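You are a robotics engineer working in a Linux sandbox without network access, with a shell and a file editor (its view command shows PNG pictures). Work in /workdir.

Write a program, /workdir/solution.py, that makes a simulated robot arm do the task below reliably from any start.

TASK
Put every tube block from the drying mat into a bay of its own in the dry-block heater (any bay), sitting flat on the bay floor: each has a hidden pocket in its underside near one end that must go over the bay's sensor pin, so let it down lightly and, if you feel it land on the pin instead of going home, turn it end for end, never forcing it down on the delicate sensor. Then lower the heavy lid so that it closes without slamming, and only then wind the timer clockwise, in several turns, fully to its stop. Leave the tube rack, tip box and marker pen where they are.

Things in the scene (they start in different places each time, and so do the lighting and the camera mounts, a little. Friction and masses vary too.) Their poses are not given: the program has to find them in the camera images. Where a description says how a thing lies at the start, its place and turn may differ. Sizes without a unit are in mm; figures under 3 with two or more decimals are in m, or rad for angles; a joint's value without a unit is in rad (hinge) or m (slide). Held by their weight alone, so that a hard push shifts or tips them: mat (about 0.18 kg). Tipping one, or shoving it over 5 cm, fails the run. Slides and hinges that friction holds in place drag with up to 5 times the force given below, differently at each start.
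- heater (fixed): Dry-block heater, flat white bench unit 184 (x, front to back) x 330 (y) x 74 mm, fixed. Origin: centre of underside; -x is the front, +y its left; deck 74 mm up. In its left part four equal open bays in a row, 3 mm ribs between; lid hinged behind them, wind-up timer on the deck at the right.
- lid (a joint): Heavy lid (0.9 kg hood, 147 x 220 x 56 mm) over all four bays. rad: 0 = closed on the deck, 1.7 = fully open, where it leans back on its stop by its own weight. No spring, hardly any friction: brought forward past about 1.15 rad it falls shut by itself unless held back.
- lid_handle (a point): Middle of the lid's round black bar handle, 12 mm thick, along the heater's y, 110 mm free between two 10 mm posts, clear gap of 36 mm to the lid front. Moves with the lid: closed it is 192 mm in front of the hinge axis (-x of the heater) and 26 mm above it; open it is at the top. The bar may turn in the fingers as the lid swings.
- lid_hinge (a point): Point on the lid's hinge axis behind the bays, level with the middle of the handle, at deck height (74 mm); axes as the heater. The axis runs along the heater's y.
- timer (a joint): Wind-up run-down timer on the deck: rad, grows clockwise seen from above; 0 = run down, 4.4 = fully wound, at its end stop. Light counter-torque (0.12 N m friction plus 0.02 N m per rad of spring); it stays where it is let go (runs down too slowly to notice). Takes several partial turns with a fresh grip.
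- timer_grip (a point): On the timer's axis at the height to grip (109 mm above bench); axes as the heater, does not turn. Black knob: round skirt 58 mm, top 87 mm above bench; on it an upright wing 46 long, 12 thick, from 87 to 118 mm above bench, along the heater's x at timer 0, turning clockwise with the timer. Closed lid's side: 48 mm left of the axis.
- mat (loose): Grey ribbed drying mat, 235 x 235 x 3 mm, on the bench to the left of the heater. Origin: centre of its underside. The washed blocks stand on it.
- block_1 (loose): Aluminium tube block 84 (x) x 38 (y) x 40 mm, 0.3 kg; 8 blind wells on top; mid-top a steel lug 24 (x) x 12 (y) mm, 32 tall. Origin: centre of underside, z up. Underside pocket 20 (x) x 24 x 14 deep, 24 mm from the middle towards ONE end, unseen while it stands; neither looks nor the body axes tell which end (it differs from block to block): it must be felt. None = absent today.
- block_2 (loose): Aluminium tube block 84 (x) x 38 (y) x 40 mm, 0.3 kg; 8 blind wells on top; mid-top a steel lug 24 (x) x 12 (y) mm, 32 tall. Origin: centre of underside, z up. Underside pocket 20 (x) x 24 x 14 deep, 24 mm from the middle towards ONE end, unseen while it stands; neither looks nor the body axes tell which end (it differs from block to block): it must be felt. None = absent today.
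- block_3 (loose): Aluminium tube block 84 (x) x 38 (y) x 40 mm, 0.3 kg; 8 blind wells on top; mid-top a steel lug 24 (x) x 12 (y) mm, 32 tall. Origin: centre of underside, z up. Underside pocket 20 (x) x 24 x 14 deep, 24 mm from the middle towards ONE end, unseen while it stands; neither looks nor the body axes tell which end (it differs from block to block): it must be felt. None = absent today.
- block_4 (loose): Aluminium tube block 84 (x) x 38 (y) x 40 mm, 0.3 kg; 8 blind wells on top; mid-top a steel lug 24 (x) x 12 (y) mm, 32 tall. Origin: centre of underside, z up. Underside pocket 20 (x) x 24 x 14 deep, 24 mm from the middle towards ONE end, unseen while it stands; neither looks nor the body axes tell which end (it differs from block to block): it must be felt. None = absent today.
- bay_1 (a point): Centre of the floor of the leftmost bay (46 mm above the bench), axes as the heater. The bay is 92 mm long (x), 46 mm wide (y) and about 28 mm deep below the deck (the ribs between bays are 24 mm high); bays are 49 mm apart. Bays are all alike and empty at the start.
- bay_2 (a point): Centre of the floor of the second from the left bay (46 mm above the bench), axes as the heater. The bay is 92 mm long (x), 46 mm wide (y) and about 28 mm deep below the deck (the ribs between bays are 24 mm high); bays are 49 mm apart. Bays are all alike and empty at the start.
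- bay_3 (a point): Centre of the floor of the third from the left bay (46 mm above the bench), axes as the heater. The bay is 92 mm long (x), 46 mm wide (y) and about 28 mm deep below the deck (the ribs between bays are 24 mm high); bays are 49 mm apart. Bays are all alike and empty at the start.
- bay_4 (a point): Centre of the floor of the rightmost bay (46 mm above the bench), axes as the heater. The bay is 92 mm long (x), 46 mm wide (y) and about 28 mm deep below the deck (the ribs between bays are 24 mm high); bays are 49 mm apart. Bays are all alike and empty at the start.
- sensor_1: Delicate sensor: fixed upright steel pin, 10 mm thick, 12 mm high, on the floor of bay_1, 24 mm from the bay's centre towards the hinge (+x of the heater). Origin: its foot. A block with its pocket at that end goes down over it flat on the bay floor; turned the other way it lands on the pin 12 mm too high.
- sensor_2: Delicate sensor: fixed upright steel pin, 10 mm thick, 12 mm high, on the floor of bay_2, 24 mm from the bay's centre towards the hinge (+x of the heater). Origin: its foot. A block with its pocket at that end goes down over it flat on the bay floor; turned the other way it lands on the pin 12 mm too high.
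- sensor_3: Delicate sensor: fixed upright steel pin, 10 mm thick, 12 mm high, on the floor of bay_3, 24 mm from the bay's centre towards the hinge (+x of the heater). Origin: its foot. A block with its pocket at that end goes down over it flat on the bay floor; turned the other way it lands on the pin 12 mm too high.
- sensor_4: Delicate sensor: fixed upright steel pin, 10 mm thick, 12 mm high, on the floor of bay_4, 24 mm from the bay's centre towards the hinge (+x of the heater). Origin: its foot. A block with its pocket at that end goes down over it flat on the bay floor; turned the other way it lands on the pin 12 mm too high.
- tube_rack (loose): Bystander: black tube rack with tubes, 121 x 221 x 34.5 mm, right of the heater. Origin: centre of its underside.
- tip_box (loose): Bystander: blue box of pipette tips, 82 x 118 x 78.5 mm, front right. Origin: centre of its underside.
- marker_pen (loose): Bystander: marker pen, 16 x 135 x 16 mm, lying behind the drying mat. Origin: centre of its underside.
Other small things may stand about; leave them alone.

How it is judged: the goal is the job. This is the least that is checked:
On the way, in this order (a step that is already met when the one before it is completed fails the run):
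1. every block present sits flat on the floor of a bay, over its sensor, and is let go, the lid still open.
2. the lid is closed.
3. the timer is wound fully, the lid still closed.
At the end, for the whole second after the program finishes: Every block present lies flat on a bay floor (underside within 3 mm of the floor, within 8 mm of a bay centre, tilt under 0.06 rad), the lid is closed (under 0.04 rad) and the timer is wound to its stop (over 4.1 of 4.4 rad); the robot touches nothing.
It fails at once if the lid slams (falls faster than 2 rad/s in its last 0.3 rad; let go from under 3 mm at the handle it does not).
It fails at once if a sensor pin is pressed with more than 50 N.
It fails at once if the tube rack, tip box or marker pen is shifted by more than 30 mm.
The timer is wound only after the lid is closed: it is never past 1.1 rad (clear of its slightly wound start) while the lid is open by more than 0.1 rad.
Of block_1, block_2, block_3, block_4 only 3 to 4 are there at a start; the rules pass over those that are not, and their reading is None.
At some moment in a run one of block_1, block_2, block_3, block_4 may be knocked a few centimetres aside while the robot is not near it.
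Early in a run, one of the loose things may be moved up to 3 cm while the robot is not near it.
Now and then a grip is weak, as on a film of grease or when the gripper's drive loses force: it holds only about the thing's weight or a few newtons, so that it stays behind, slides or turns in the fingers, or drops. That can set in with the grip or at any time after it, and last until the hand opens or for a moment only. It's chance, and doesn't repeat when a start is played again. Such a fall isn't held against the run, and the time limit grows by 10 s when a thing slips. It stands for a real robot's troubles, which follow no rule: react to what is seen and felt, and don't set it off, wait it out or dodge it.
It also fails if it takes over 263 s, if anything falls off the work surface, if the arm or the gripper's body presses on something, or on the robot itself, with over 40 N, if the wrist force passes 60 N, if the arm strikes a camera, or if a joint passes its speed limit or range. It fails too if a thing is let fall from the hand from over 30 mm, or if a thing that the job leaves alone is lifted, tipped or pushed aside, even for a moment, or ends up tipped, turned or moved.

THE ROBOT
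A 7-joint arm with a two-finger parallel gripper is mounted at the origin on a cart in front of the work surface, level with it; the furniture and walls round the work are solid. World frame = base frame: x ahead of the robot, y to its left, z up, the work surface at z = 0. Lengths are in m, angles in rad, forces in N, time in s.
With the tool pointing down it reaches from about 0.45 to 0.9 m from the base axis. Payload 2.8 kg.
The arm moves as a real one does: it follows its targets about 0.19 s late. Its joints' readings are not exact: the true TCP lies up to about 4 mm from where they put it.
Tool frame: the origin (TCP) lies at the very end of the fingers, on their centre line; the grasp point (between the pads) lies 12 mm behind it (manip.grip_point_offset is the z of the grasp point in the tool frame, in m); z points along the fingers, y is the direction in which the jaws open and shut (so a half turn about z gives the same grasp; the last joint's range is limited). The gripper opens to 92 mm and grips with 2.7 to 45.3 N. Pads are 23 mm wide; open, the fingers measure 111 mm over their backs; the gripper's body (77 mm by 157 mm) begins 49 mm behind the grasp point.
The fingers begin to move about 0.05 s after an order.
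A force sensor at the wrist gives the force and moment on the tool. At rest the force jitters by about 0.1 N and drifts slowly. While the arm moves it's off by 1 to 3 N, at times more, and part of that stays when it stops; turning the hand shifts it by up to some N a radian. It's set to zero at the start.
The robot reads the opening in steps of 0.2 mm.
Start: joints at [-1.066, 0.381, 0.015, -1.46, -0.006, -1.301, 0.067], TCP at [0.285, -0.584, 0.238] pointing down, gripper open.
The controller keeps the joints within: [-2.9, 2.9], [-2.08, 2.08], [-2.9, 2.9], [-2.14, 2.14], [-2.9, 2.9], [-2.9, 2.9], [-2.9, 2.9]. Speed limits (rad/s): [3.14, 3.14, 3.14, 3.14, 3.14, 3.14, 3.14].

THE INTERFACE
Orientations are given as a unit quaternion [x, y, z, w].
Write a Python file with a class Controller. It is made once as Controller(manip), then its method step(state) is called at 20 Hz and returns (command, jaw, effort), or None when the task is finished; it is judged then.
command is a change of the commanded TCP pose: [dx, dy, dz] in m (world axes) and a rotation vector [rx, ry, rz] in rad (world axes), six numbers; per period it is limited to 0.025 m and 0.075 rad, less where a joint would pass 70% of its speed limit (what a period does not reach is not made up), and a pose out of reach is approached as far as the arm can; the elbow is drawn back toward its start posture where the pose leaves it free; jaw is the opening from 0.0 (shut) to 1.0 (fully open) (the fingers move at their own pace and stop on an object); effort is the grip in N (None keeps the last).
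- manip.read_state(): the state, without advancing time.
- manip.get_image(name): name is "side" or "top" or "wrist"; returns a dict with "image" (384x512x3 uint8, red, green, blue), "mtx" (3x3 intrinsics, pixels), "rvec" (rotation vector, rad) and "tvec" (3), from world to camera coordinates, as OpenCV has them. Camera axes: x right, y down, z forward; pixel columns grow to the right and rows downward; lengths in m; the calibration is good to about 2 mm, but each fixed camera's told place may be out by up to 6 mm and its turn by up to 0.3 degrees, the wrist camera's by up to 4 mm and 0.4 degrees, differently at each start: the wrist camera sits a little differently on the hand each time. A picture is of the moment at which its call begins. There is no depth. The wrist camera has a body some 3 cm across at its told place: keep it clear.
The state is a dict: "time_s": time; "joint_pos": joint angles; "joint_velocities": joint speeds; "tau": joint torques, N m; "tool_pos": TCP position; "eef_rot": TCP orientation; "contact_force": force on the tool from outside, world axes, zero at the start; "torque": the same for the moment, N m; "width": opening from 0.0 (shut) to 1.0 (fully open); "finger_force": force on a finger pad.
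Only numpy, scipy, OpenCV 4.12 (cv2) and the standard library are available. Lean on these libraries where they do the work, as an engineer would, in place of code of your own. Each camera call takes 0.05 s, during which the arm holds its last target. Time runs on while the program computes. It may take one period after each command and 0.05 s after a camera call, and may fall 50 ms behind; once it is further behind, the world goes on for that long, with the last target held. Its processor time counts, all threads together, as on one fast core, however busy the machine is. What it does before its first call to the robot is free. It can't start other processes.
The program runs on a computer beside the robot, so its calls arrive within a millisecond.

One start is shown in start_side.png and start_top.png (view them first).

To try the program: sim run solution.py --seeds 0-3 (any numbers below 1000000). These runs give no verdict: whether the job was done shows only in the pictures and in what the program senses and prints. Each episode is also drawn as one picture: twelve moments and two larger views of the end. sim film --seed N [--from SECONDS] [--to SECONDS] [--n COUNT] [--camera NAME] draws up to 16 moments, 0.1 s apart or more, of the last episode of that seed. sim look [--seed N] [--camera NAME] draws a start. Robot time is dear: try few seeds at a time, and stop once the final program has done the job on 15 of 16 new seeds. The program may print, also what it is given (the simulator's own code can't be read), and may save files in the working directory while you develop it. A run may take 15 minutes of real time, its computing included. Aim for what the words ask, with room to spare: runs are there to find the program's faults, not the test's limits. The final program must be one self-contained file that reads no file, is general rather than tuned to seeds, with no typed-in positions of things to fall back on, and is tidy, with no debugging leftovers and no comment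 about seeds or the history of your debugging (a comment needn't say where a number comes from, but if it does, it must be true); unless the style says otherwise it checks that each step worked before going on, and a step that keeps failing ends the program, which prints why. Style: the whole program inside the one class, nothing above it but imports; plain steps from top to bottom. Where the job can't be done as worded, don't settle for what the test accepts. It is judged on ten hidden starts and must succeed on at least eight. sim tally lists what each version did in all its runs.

View /workdir/start_side.png

View /workdir/start_top.png

```bash
cd /workdir; ls -la; sim --help; sim run --help; sim film --help; sim look --help; nproc; python3 -V
```

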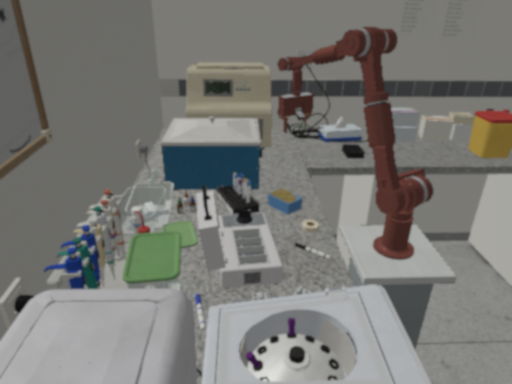

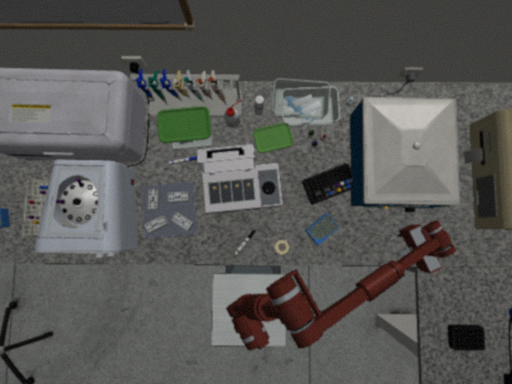

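```text
total 516
drwxr-xr-x  3 agent agent   4096 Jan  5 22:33 .
drwxr-xr-x 23 root  root    4096 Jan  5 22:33 ..
drwxr-xr-x  2 agent agent   4096 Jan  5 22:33 pics
-rw-r--r--  1 agent agent 192401 Jan  1  1970 start_side.png
-rw-r--r--  1 agent agent 322099 Jan  1  1970 start_top.png
usage: sim [-h] {run,look,film,tally} ...

positional arguments:
  {run,look,film,tally}

options:
  -h, --help            show this help message and exit
usage: sim run [-h] [--seeds SEEDS] [--film] program

positional arguments:
  program

options:
  -h, --help     show this help message and exit
  --seeds SEEDS
  --film
usage: sim film [-h] [--seed SEED] [--from START] [--to STOP] [--n N]
                [--camera CAMERA]

options:
  -h, --help       show this help message and exit
  --seed SEED
  --from START
  --to STOP
  --n N
  --camera CAMERA
usage: sim look [-h] [--seed SEED] [--camera CAMERA]

options:
  -h, --help       show this help message and exit
  --seed SEED
  --camera CAMERA
4
Python 3.13.15
```

```bash
cd /workdir; for s in 0 1 2; do sim look --seed $s; done; sim look --seed 0 --camera wrist; sim look --seed 0 --camera top; ls -la pics; python3 -c "import cv2,scipy,numpy;print(cv2.__version__,scipy.__version__,numpy.__version__)"; python3 -c "import matplotlib"
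```

```text
picture: /workdir/pics/look_1.png
picture: /workdir/pics/look_2.png
picture: /workdir/pics/look_3.png
picture: /workdir/pics/look_4.png
picture: /workdir/pics/look_5.png
total 1152
drwxr-xr-x 2 agent agent   4096 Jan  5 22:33 .
drwxr-xr-x 3 agent agent   4096 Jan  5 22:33 ..
-rw-r--r-- 1 agent agent 192743 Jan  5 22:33 look_1.png
-rw-r--r-- 1 agent agent 194067 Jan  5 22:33 look_2.png
-rw-r--r-- 1 agent agent 197532 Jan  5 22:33 look_3.png
-rw-r--r-- 1 agent agent 248902 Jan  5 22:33 look_4.png
-rw-r--r-- 1 agent agent 323839 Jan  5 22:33 look_5.png
4.12.0 1.16.1 2.3.5
Traceback (most recent call last):
  File "<string>", line 1, in <module>
    import matplotlib
ModuleNotFoundError: No module named 'matplotlib'
```

```bash
cd /workdir; mkdir -p d; cat > probe0.py <<'E'
import numpy as np, cv2, pickle, os, time
class Controller:
    def __init__(s, m):
        s.m=m
    def step(s, st):
        print(st, s.m.grip_point_offset, [a for a in dir(s.m) if a[0]!='_'])
        d={n:s.m.get_image(n) for n in ('top','side','wrist')}
        for n in d: print(n,{k:v for k,v in d[n].items() if k!='image'})
        d['st']=st
        pickle.dump(d,open('d/s_%d.pkl'%int(time.time()*1000),'wb'))
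        return None
E
sim run probe0.py --seeds 0-7; ls d
```

View /workdir/pics/look_4.png

```text
seed 0: ran (1.45 s)
  peaks (forces smoothed over 0.04 s; joint_speed as a share of its limit): {'wrist_N': 0.01, 'joint_speed': 0.0}
  printed:
    {'time_s': 0.0, 'joint_pos': array([-1.0668456 ,  0.38090171,  0.01772786, -1.46256013, -0.0058399 ,
           -1.29831376,  0.06841616]), 'joint_velocities': array([-1.18671798e-03, -7.09197451e-04, -4.98786547e-04,  1.67723896e-05,
            1.64733112e-04,  1.80151981e-03,  5.26566581e-04]), 'tau': array([-3.59382099e-02, -2.51213123e+01, -9.93446781e-01,  9.79850312e+00,
           -8.41816692e-01, -9.01316366e-03,  4.21486396e-02]), 'tool_pos': array([ 0.28541792, -0.58372982,  0.23714303]), 'eef_rot': array([ 8.47989414e-01, -5.30012939e-01,  1.73215449e-04, -4.54991667e-04]), 'contact_force': array([0., 0., 0.]), 'torque': array([-0.00266473, -0.00172365, -0.00400818]), 'finger_force': 0.0, 'width': 1.0003930989298975} -0.0115 ['MotionError', 'get_image', 'grip_point_offset', 'read_state']
    top {'mtx': array([[361.34827189,   0.        , 259.11251271],
           [  0.        , 361.34827189, 191.92254537],
           [  0.        ,   0.        ,   1.        ]]), 'rvec': array([ 2.17528352, -2.16931364,  0.10726338]), 'tvec': array([-0.02800888,  0.52011245,  1.53804759])}
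    side {'mtx': array([[393.55865386,   0.        , 254.99083409],
           [  0.        , 393.55865386, 196.21658685],
           [  0.        ,   0.        ,   1.        ]]), 'rvec': array([ 0.06935034,  2.66324969, -1.63955745]), 'tvec': array([0.49159814, 0.1607231 , 1.374878  ])}
    wrist {'mtx': array([[276.78300938,   0.        , 259.08874821],
           [  0.        , 276.78300938, 196.63658846],
           [  0.        ,   0.        ,   1.        ]]), 'rvec': array([-0.68439756,  2.96131955,  0.45738168]), 'tvec': array([-0.01577003,  0.58017453,  0.58183746])}
seed 1: ran (1.45 s)
  peaks (forces smoothed over 0.04 s; joint_speed as a share of its limit): {'wrist_N': 0.01, 'joint_speed': 0.0}
  printed:
    {'time_s': 0.0, 'joint_pos': array([-1.0668348 ,  0.38091161,  0.0177128 , -1.46257088, -0.00583685,
           -1.29828521,  0.06839483]), 'joint_velocities': array([-0.00102509, -0.00029873,  0.00160993,  0.00097294,  0.00030347,
            0.00096256,  0.00084322]), 'tau': array([-3.08572862e-02, -2.50835054e+01, -9.75271627e-01,  9.84350800e+00,
           -8.08138787e-01,  5.50733378e-03,  4.15566853e-02]), 'tool_pos': array([ 0.28541856, -0.58373293,  0.23713204]), 'eef_rot': array([ 8.47994021e-01, -5.30005570e-01,  1.76088625e-04, -4.52062901e-04]), 'contact_force': array([0., 0., 0.]), 'torque': array([ 0.00395531, -0.00904958,  0.00267741]), 'finger_force': 0.0, 'width': 1.0003930989298975} -0.0115 ['MotionError', 'get_image', 'grip_point_offset', 'read_state']
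    top {'mtx': array([[361.34827189,   0.        , 259.11251271],
           [  0.        , 361.34827189, 191.92254537],
           [  0.        ,   0.        ,   1.        ]]), 'rvec': array([ 2.16495822, -2.2067267 ,  0.08691817]), 'tvec': array([-0.0349349 ,  0.48512455,  1.54487447])}
    side {'mtx': array([[393.55865386,   0.        , 254.99083409],
           [  0.        , 393.55865386, 196.21658685],
           [  0.        ,   0.        ,   1.        ]]), 'rvec': array([ 0.08587297,  2.66763098, -1.60992452]), 'tvec': array([0.48805348, 0.15277604, 1.4010249 ])}
    wrist {'mtx': array([[276.78300938,   0.        , 259.08874821],
           [  0.        , 276.78300938, 196.63658846],
           [  0.        ,   0.        ,   1.        ]]), 'rvec': array([-0.68439756,  2.96131955,  0.45738168]), 'tvec': array([-0.01576867,  0.58017427,  0.58183904])}
seed 2: ran (1.45 s)
  peaks (forces smoothed over 0.04 s; joint_speed as a share of its limit): {'wrist_N': 0.01, 'joint_speed': 0.0}
  printed:
    {'time_s': 0.0, 'joint_pos': array([-1.06682027,  0.38091198,  0.01771975, -1.46256114, -0.0058486 ,
           -1.29827655,  0.06840202]), 'joint_velocities': array([ 0.00060754,  0.00014226,  0.00107894, -0.000789  ,  0.00016703,
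            0.0003986 ,  0.00050156]), 'tau': array([-3.66202608e-02, -2.51182079e+01, -1.03177703e+00,  9.79809074e+00,
           -8.31459089e-01, -6.44726333e-03,  1.25450244e-03]), 'tool_pos': array([ 0.28543144, -0.58373497,  0.23713654]), 'eef_rot': array([ 8.47998497e-01, -5.29998415e-01,  1.81999419e-04, -4.43954971e-04]), 'contact_force': array([0., 0., 0.]), 'torque': array([ 0.00099613,  0.00519689, -0.00283042]), 'finger_force': 0.0, 'width': 1.0003930989298975} -0.0115 ['MotionError', 'get_image', 'grip_point_offset', 'read_state']
    top {'mtx': array([[361.34827189,   0.        , 259.11251271],
           [  0.        , 361.34827189, 191.92254537],
           [  0.        ,   0.        ,   1.        ]]), 'rvec': array([ 2.13865555, -2.20294009,  0.0980307 ]), 'tvec': array([-0.02326524,  0.50537938,  1.5651807 ])}
    side {'mtx': array([[393.55865386,   0.        , 254.99083409],
           [  0.        , 393.55865386, 196.21658685],
           [  0.        ,   0.        ,   1.        ]]), 'rvec': array([ 0.08507687,  2.68211904, -1.61969553]), 'tvec': array([0.51596313, 0.14653382, 1.38676578])}
    wrist {'mtx': array([[276.78300938,   0.        , 259.08874821],
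           [  0.        , 276.78300938, 196.63658846],
           [  0.        ,   0.        ,   1.        ]]), 'rvec': array([-0.68439756,  2.96131955,  0.45738168]), 'tvec': array([-0.01576979,  0.58017075,  0.58184135])}
seed 3: ran (1.45 s)
  peaks (forces smoothed over 0.04 s; joint_speed as a share of its limit): {'wrist_N': 0.01, 'joint_speed': 0.0}
  printed:
    {'time_s': 0.0, 'joint_pos': array([-1.06683074,  0.38091003,  0.01770896, -1.46256237, -0.00582232,
           -1.2982909 ,  0.06840543]), 'joint_velocities': array([ 3.06079004e-05,  3.60398899e-04,  1.98459559e-04, -5.31661478e-04,
           -3.68448967e-04, -5.48906478e-04,  3.57428557e-04]), 'tau': array([ 1.76359496e-03, -2.51020630e+01, -1.01203846e+00,  9.76356348e+00,
           -8.32441999e-01,  1.54968088e-02,  4.94471465e-02]), 'tool_pos': array([ 0.2854232 , -0.58373203,  0.23713662]), 'eef_rot': array([ 8.47990293e-01, -5.30011530e-01,  1.80961384e-04, -4.56559980e-04]), 'contact_force': array([0., 0., 0.]), 'torque': array([-0.00263243, -0.00365956, -0.0055961 ]), 'finger_force': 0.0, 'width': 1.0003930989298975} -0.0115 ['MotionError', 'get_image', 'grip_point_offset', 'read_state']
    top {'mtx': array([[361.34827189,   0.        , 259.11251271],
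           [  0.        , 361.34827189, 191.92254537],
           [  0.        ,   0.        ,   1.        ]]), 'rvec': array([ 2.16481348, -2.19229238,  0.08582106]), 'tvec': array([-0.03341557,  0.49918878,  1.56531785])}
    side {'mtx': array([[393.55865386,   0.        , 254.99083409],
           [  0.        , 393.55865386, 196.21658685],
           [  0.        ,   0.        ,   1.        ]]), 'rvec': array([ 0.0048664 ,  2.66910481, -1.60124185]), 'tvec': array([0.49496928, 0.16602404, 1.37927163])}
    wrist {'mtx': array([[276.78300938,   0.        , 259.08874821],
           [  0.        , 276.78300938, 196.63658846],
           [  0.        ,   0.        ,   1.        ]]), 'rvec': array([-0.68439756,  2.96131955,  0.45738168]), 'tvec': array([-0.01577014,  0.58017375,  0.5818381 ])}
seed 4: ran (1.45 s)
  peaks (forces smoothed over 0.04 s; joint_speed as a share of its limit): {'wrist_N': 0.01, 'joint_speed': 0.0}
  printed:
    {'time_s': 0.0, 'joint_pos': array([-1.06683226,  0.38091206,  0.0177167 , -1.46255371, -0.0058346 ,
           -1.29829164,  0.068382  ]), 'joint_velocities': array([-4.01013785e-04, -7.42266781e-04, -9.08407778e-05,  2.77442088e-04,
            5.54549586e-05, -9.78054546e-05,  3.54562835e-04]), 'tau': array([-2.30525990e-02, -2.51488052e+01, -1.02585433e+00,  9.80502408e+00,
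           -8.49640826e-01,  4.33247480e-02, -7.90421374e-03]), 'tool_pos': array([ 0.28542543, -0.58373579,  0.23713952]), 'eef_rot': array([ 8.47998865e-01, -5.29997819e-01,  1.81487058e-04, -4.51221062e-04]), 'contact_force': array([0., 0., 0.]), 'torque': array([ 0.01039429, -0.00746562,  0.01116228]), 'finger_force': 0.0, 'width': 1.0003930989298975} -0.0115 ['MotionError', 'get_image', 'grip_point_offset', 'read_state']
    top {'mtx': array([[361.34827189,   0.        , 259.11251271],
           [  0.        , 361.34827189, 191.92254537],
           [  0.        ,   0.        ,   1.        ]]), 'rvec': array([ 2.13731276, -2.20716064,  0.11478012]), 'tvec': array([-0.02983336,  0.52678485,  1.52817461])}
    side {'mtx': array([[393.55865386,   0.        , 254.99083409],
           [  0.        , 393.55865386, 196.21658685],
           [  0.        ,   0.        ,   1.        ]]), 'rvec': array([-6.76307508e-04,  2.65457516e+00, -1.62534949e+00]), 'tvec': array([0.50448591, 0.19681824, 1.38740567])}
    wrist {'mtx': array([[276.78300938,   0.        , 259.08874821],
           [  0.        , 276.78300938, 196.63658846],
           [  0.        ,   0.        ,   1.        ]]), 'rvec': array([-0.68439756,  2.96131955,  0.45738168]), 'tvec': array([-0.01576764,  0.58017515,  0.58183921])}
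seed 5: ran (1.45 s)
  peaks (forces smoothed over 0.04 s; joint_speed as a share of its limit): {'wrist_N': 0.01, 'joint_speed': 0.0}
  printed:
    {'time_s': 0.0, 'joint_pos': array([-1.06682993,  0.38090062,  0.01771389, -1.46257883, -0.00583255,
           -1.2983052 ,  0.06837873]), 'joint_velocities': array([-6.23568187e-04, -1.23119258e-03,  7.52680113e-04, -4.57426296e-07,
            1.18739116e-04, -1.27040145e-03, -2.86256962e-04]), 'tau': array([-7.28343673e-03, -2.51579878e+01, -9.91203707e-01,  9.74616119e+00,
           -8.56463170e-01, -1.58365450e-02,  5.75770629e-02]), 'tool_pos': array([ 0.28541831, -0.58372235,  0.23713527]), 'eef_rot': array([ 8.47999555e-01, -5.29996714e-01,  1.69644813e-04, -4.57974484e-04]), 'contact_force': array([0., 0., 0.]), 'torque': array([-0.00087844,  0.0023513 ,  0.00376916]), 'finger_force': 0.0, 'width': 1.0003930989298975} -0.0115 ['MotionError', 'get_image', 'grip_point_offset', 'read_state']
    top {'mtx': array([[361.34827189,   0.        , 259.11251271],
           [  0.        , 361.34827189, 191.92254537],
           [  0.        ,   0.        ,   1.        ]]), 'rvec': array([ 2.14616107, -2.18988147,  0.11805282]), 'tvec': array([-0.03197143,  0.51229139,  1.5591895 ])}
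    side {'mtx': array([[393.55865386,   0.        , 254.99083409],
           [  0.        , 393.55865386, 196.21658685],
           [  0.        ,   0.        ,   1.        ]]), 'rvec': array([ 0.1127305 ,  2.67172176, -1.60695829]), 'tvec': array([0.49360808, 0.13080351, 1.3899772 ])}
    wrist {'mtx': array([[276.78300938,   0.        , 259.08874821],
           [  0.        , 276.78300938, 196.63658846],
           [  0.        ,   0.        ,   1.        ]]), 'rvec': array([-0.68439756,  2.96131955,  0.45738168]), 'tvec': array([-0.01577078,  0.58017091,  0.58184022])}
seed 6: ran (1.45 s)
  peaks (forces smoothed over 0.04 s; joint_speed as a share of its limit): {'wrist_N': 0.01, 'joint_speed': 0.0}
  printed:
    {'time_s': 0.0, 'joint_pos': array([-1.06684657,  0.38089884,  0.0177135 , -1.462567  , -0.00585219,
           -1.29827841,  0.06839741]), 'joint_velocities': array([-8.58680935e-06, -8.28791877e-04,  6.38723080e-05,  3.59195979e-04,
           -1.43490988e-04, -1.65332462e-04,  4.59233361e-04]), 'tau': array([ 9.00948539e-03, -2.50854646e+01, -9.91833310e-01,  9.80528532e+00,
           -8.73169075e-01,  1.29320485e-02,  1.51606466e-02]), 'tool_pos': array([ 0.28541004, -0.58374135,  0.2371427 ]), 'eef_rot': array([ 8.47991483e-01, -5.30009639e-01,  1.82962957e-04, -4.40039106e-04]), 'contact_force': array([0., 0., 0.]), 'torque': array([0.00457291, 0.00166413, 0.00212094]), 'finger_force': 0.0, 'width': 1.0003930989298975} -0.0115 ['MotionError', 'get_image', 'grip_point_offset', 'read_state']
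    top {'mtx': array([[361.34827189,   0.        , 259.11251271],
           [  0.        , 361.34827189, 191.92254537],
           [  0.        ,   0.        ,   1.        ]]), 'rvec': array([ 2.19959578, -2.14595644,  0.09661112]), 'tvec': array([-0.05997934,  0.4955403 ,  1.56318752])}
    side {'mtx': array([[393.55865386,   0.        , 254.99083409],
           [  0.        , 393.55865386, 196.21658685],
           [  0.        ,   0.        ,   1.        ]]), 'rvec': array([ 0.05634033,  2.68499239, -1.59171726]), 'tvec': array([0.49071576, 0.1453676 , 1.38751809])}
    wrist {'mtx': array([[276.78300938,   0.        , 259.08874821],
           [  0.        , 276.78300938, 196.63658846],
           [  0.        ,   0.        ,   1.        ]]), 'rvec': array([-0.68439756,  2.96131955,  0.45738168]), 'tvec': array([-0.01576901,  0.58017441,  0.58183857])}
seed 7: ran (1.45 s)
  peaks (forces smoothed over 0.04 s; joint_speed as a share of its limit): {'wrist_N': 0.01, 'joint_speed': 0.0}
  printed:
    {'time_s': 0.0, 'joint_pos': array([-1.06684261,  0.38091243,  0.0177112 , -1.46258297, -0.00583451,
           -1.2983017 ,  0.06839684]), 'joint_velocities': array([-3.14169303e-05, -1.54430501e-04,  1.32360055e-03, -6.16664130e-04,
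            3.88421851e-05,  5.56001374e-04, -5.93343487e-05]), 'tau': array([  0.04163779, -25.1444234 ,  -1.05471202,   9.84027162,
            -0.8524206 ,  -0.04965943,   0.04492737]), 'tool_pos': array([ 0.28540872, -0.58372645,  0.23712584]), 'eef_rot': array([ 8.47990878e-01, -5.30010597e-01,  1.63510034e-04, -4.59734114e-04]), 'contact_force': array([0., 0., 0.]), 'torque': array([-0.00558203,  0.0037382 ,  0.01012702]), 'finger_force': 0.0, 'width': 1.0003930989298975} -0.0115 ['MotionError', 'get_image', 'grip_point_offset', 'read_state']
    top {'mtx': array([[361.34827189,   0.        , 259.11251271],
           [  0.        , 361.34827189, 191.92254537],
           [  0.        ,   0.        ,   1.        ]]), 'rvec': array([ 2.1784834 , -2.20817381,  0.11626769]), 'tvec': array([-0.06019882,  0.49327617,  1.53698221])}
    side {'mtx': array([[393.55865386,   0.        , 254.99083409],
           [  0.        , 393.55865386, 196.21658685],
           [  0.        ,   0.        ,   1.        ]]), 'rvec': array([ 0.02024335,  2.65093303, -1.62705173]), 'tvec': array([0.48933427, 0.17846703, 1.35454839])}
    wrist {'mtx': array([[276.78300938,   0.        , 259.08874821],
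           [  0.        , 276.78300938, 196.63658846],
           [  0.        ,   0.        ,   1.        ]]), 'rvec': array([-0.68439756,  2.96131955,  0.45738168]), 'tvec': array([-0.01576656,  0.58017593,  0.58183952])}
8 run
s_1799188421324.pkl
s_1799188421690.pkl
s_1799188421743.pkl
s_1799188422460.pkl
s_1799188424804.pkl
s_1799188424831.pkl
s_1799188424904.pkl
s_1799188425667.pkl
```

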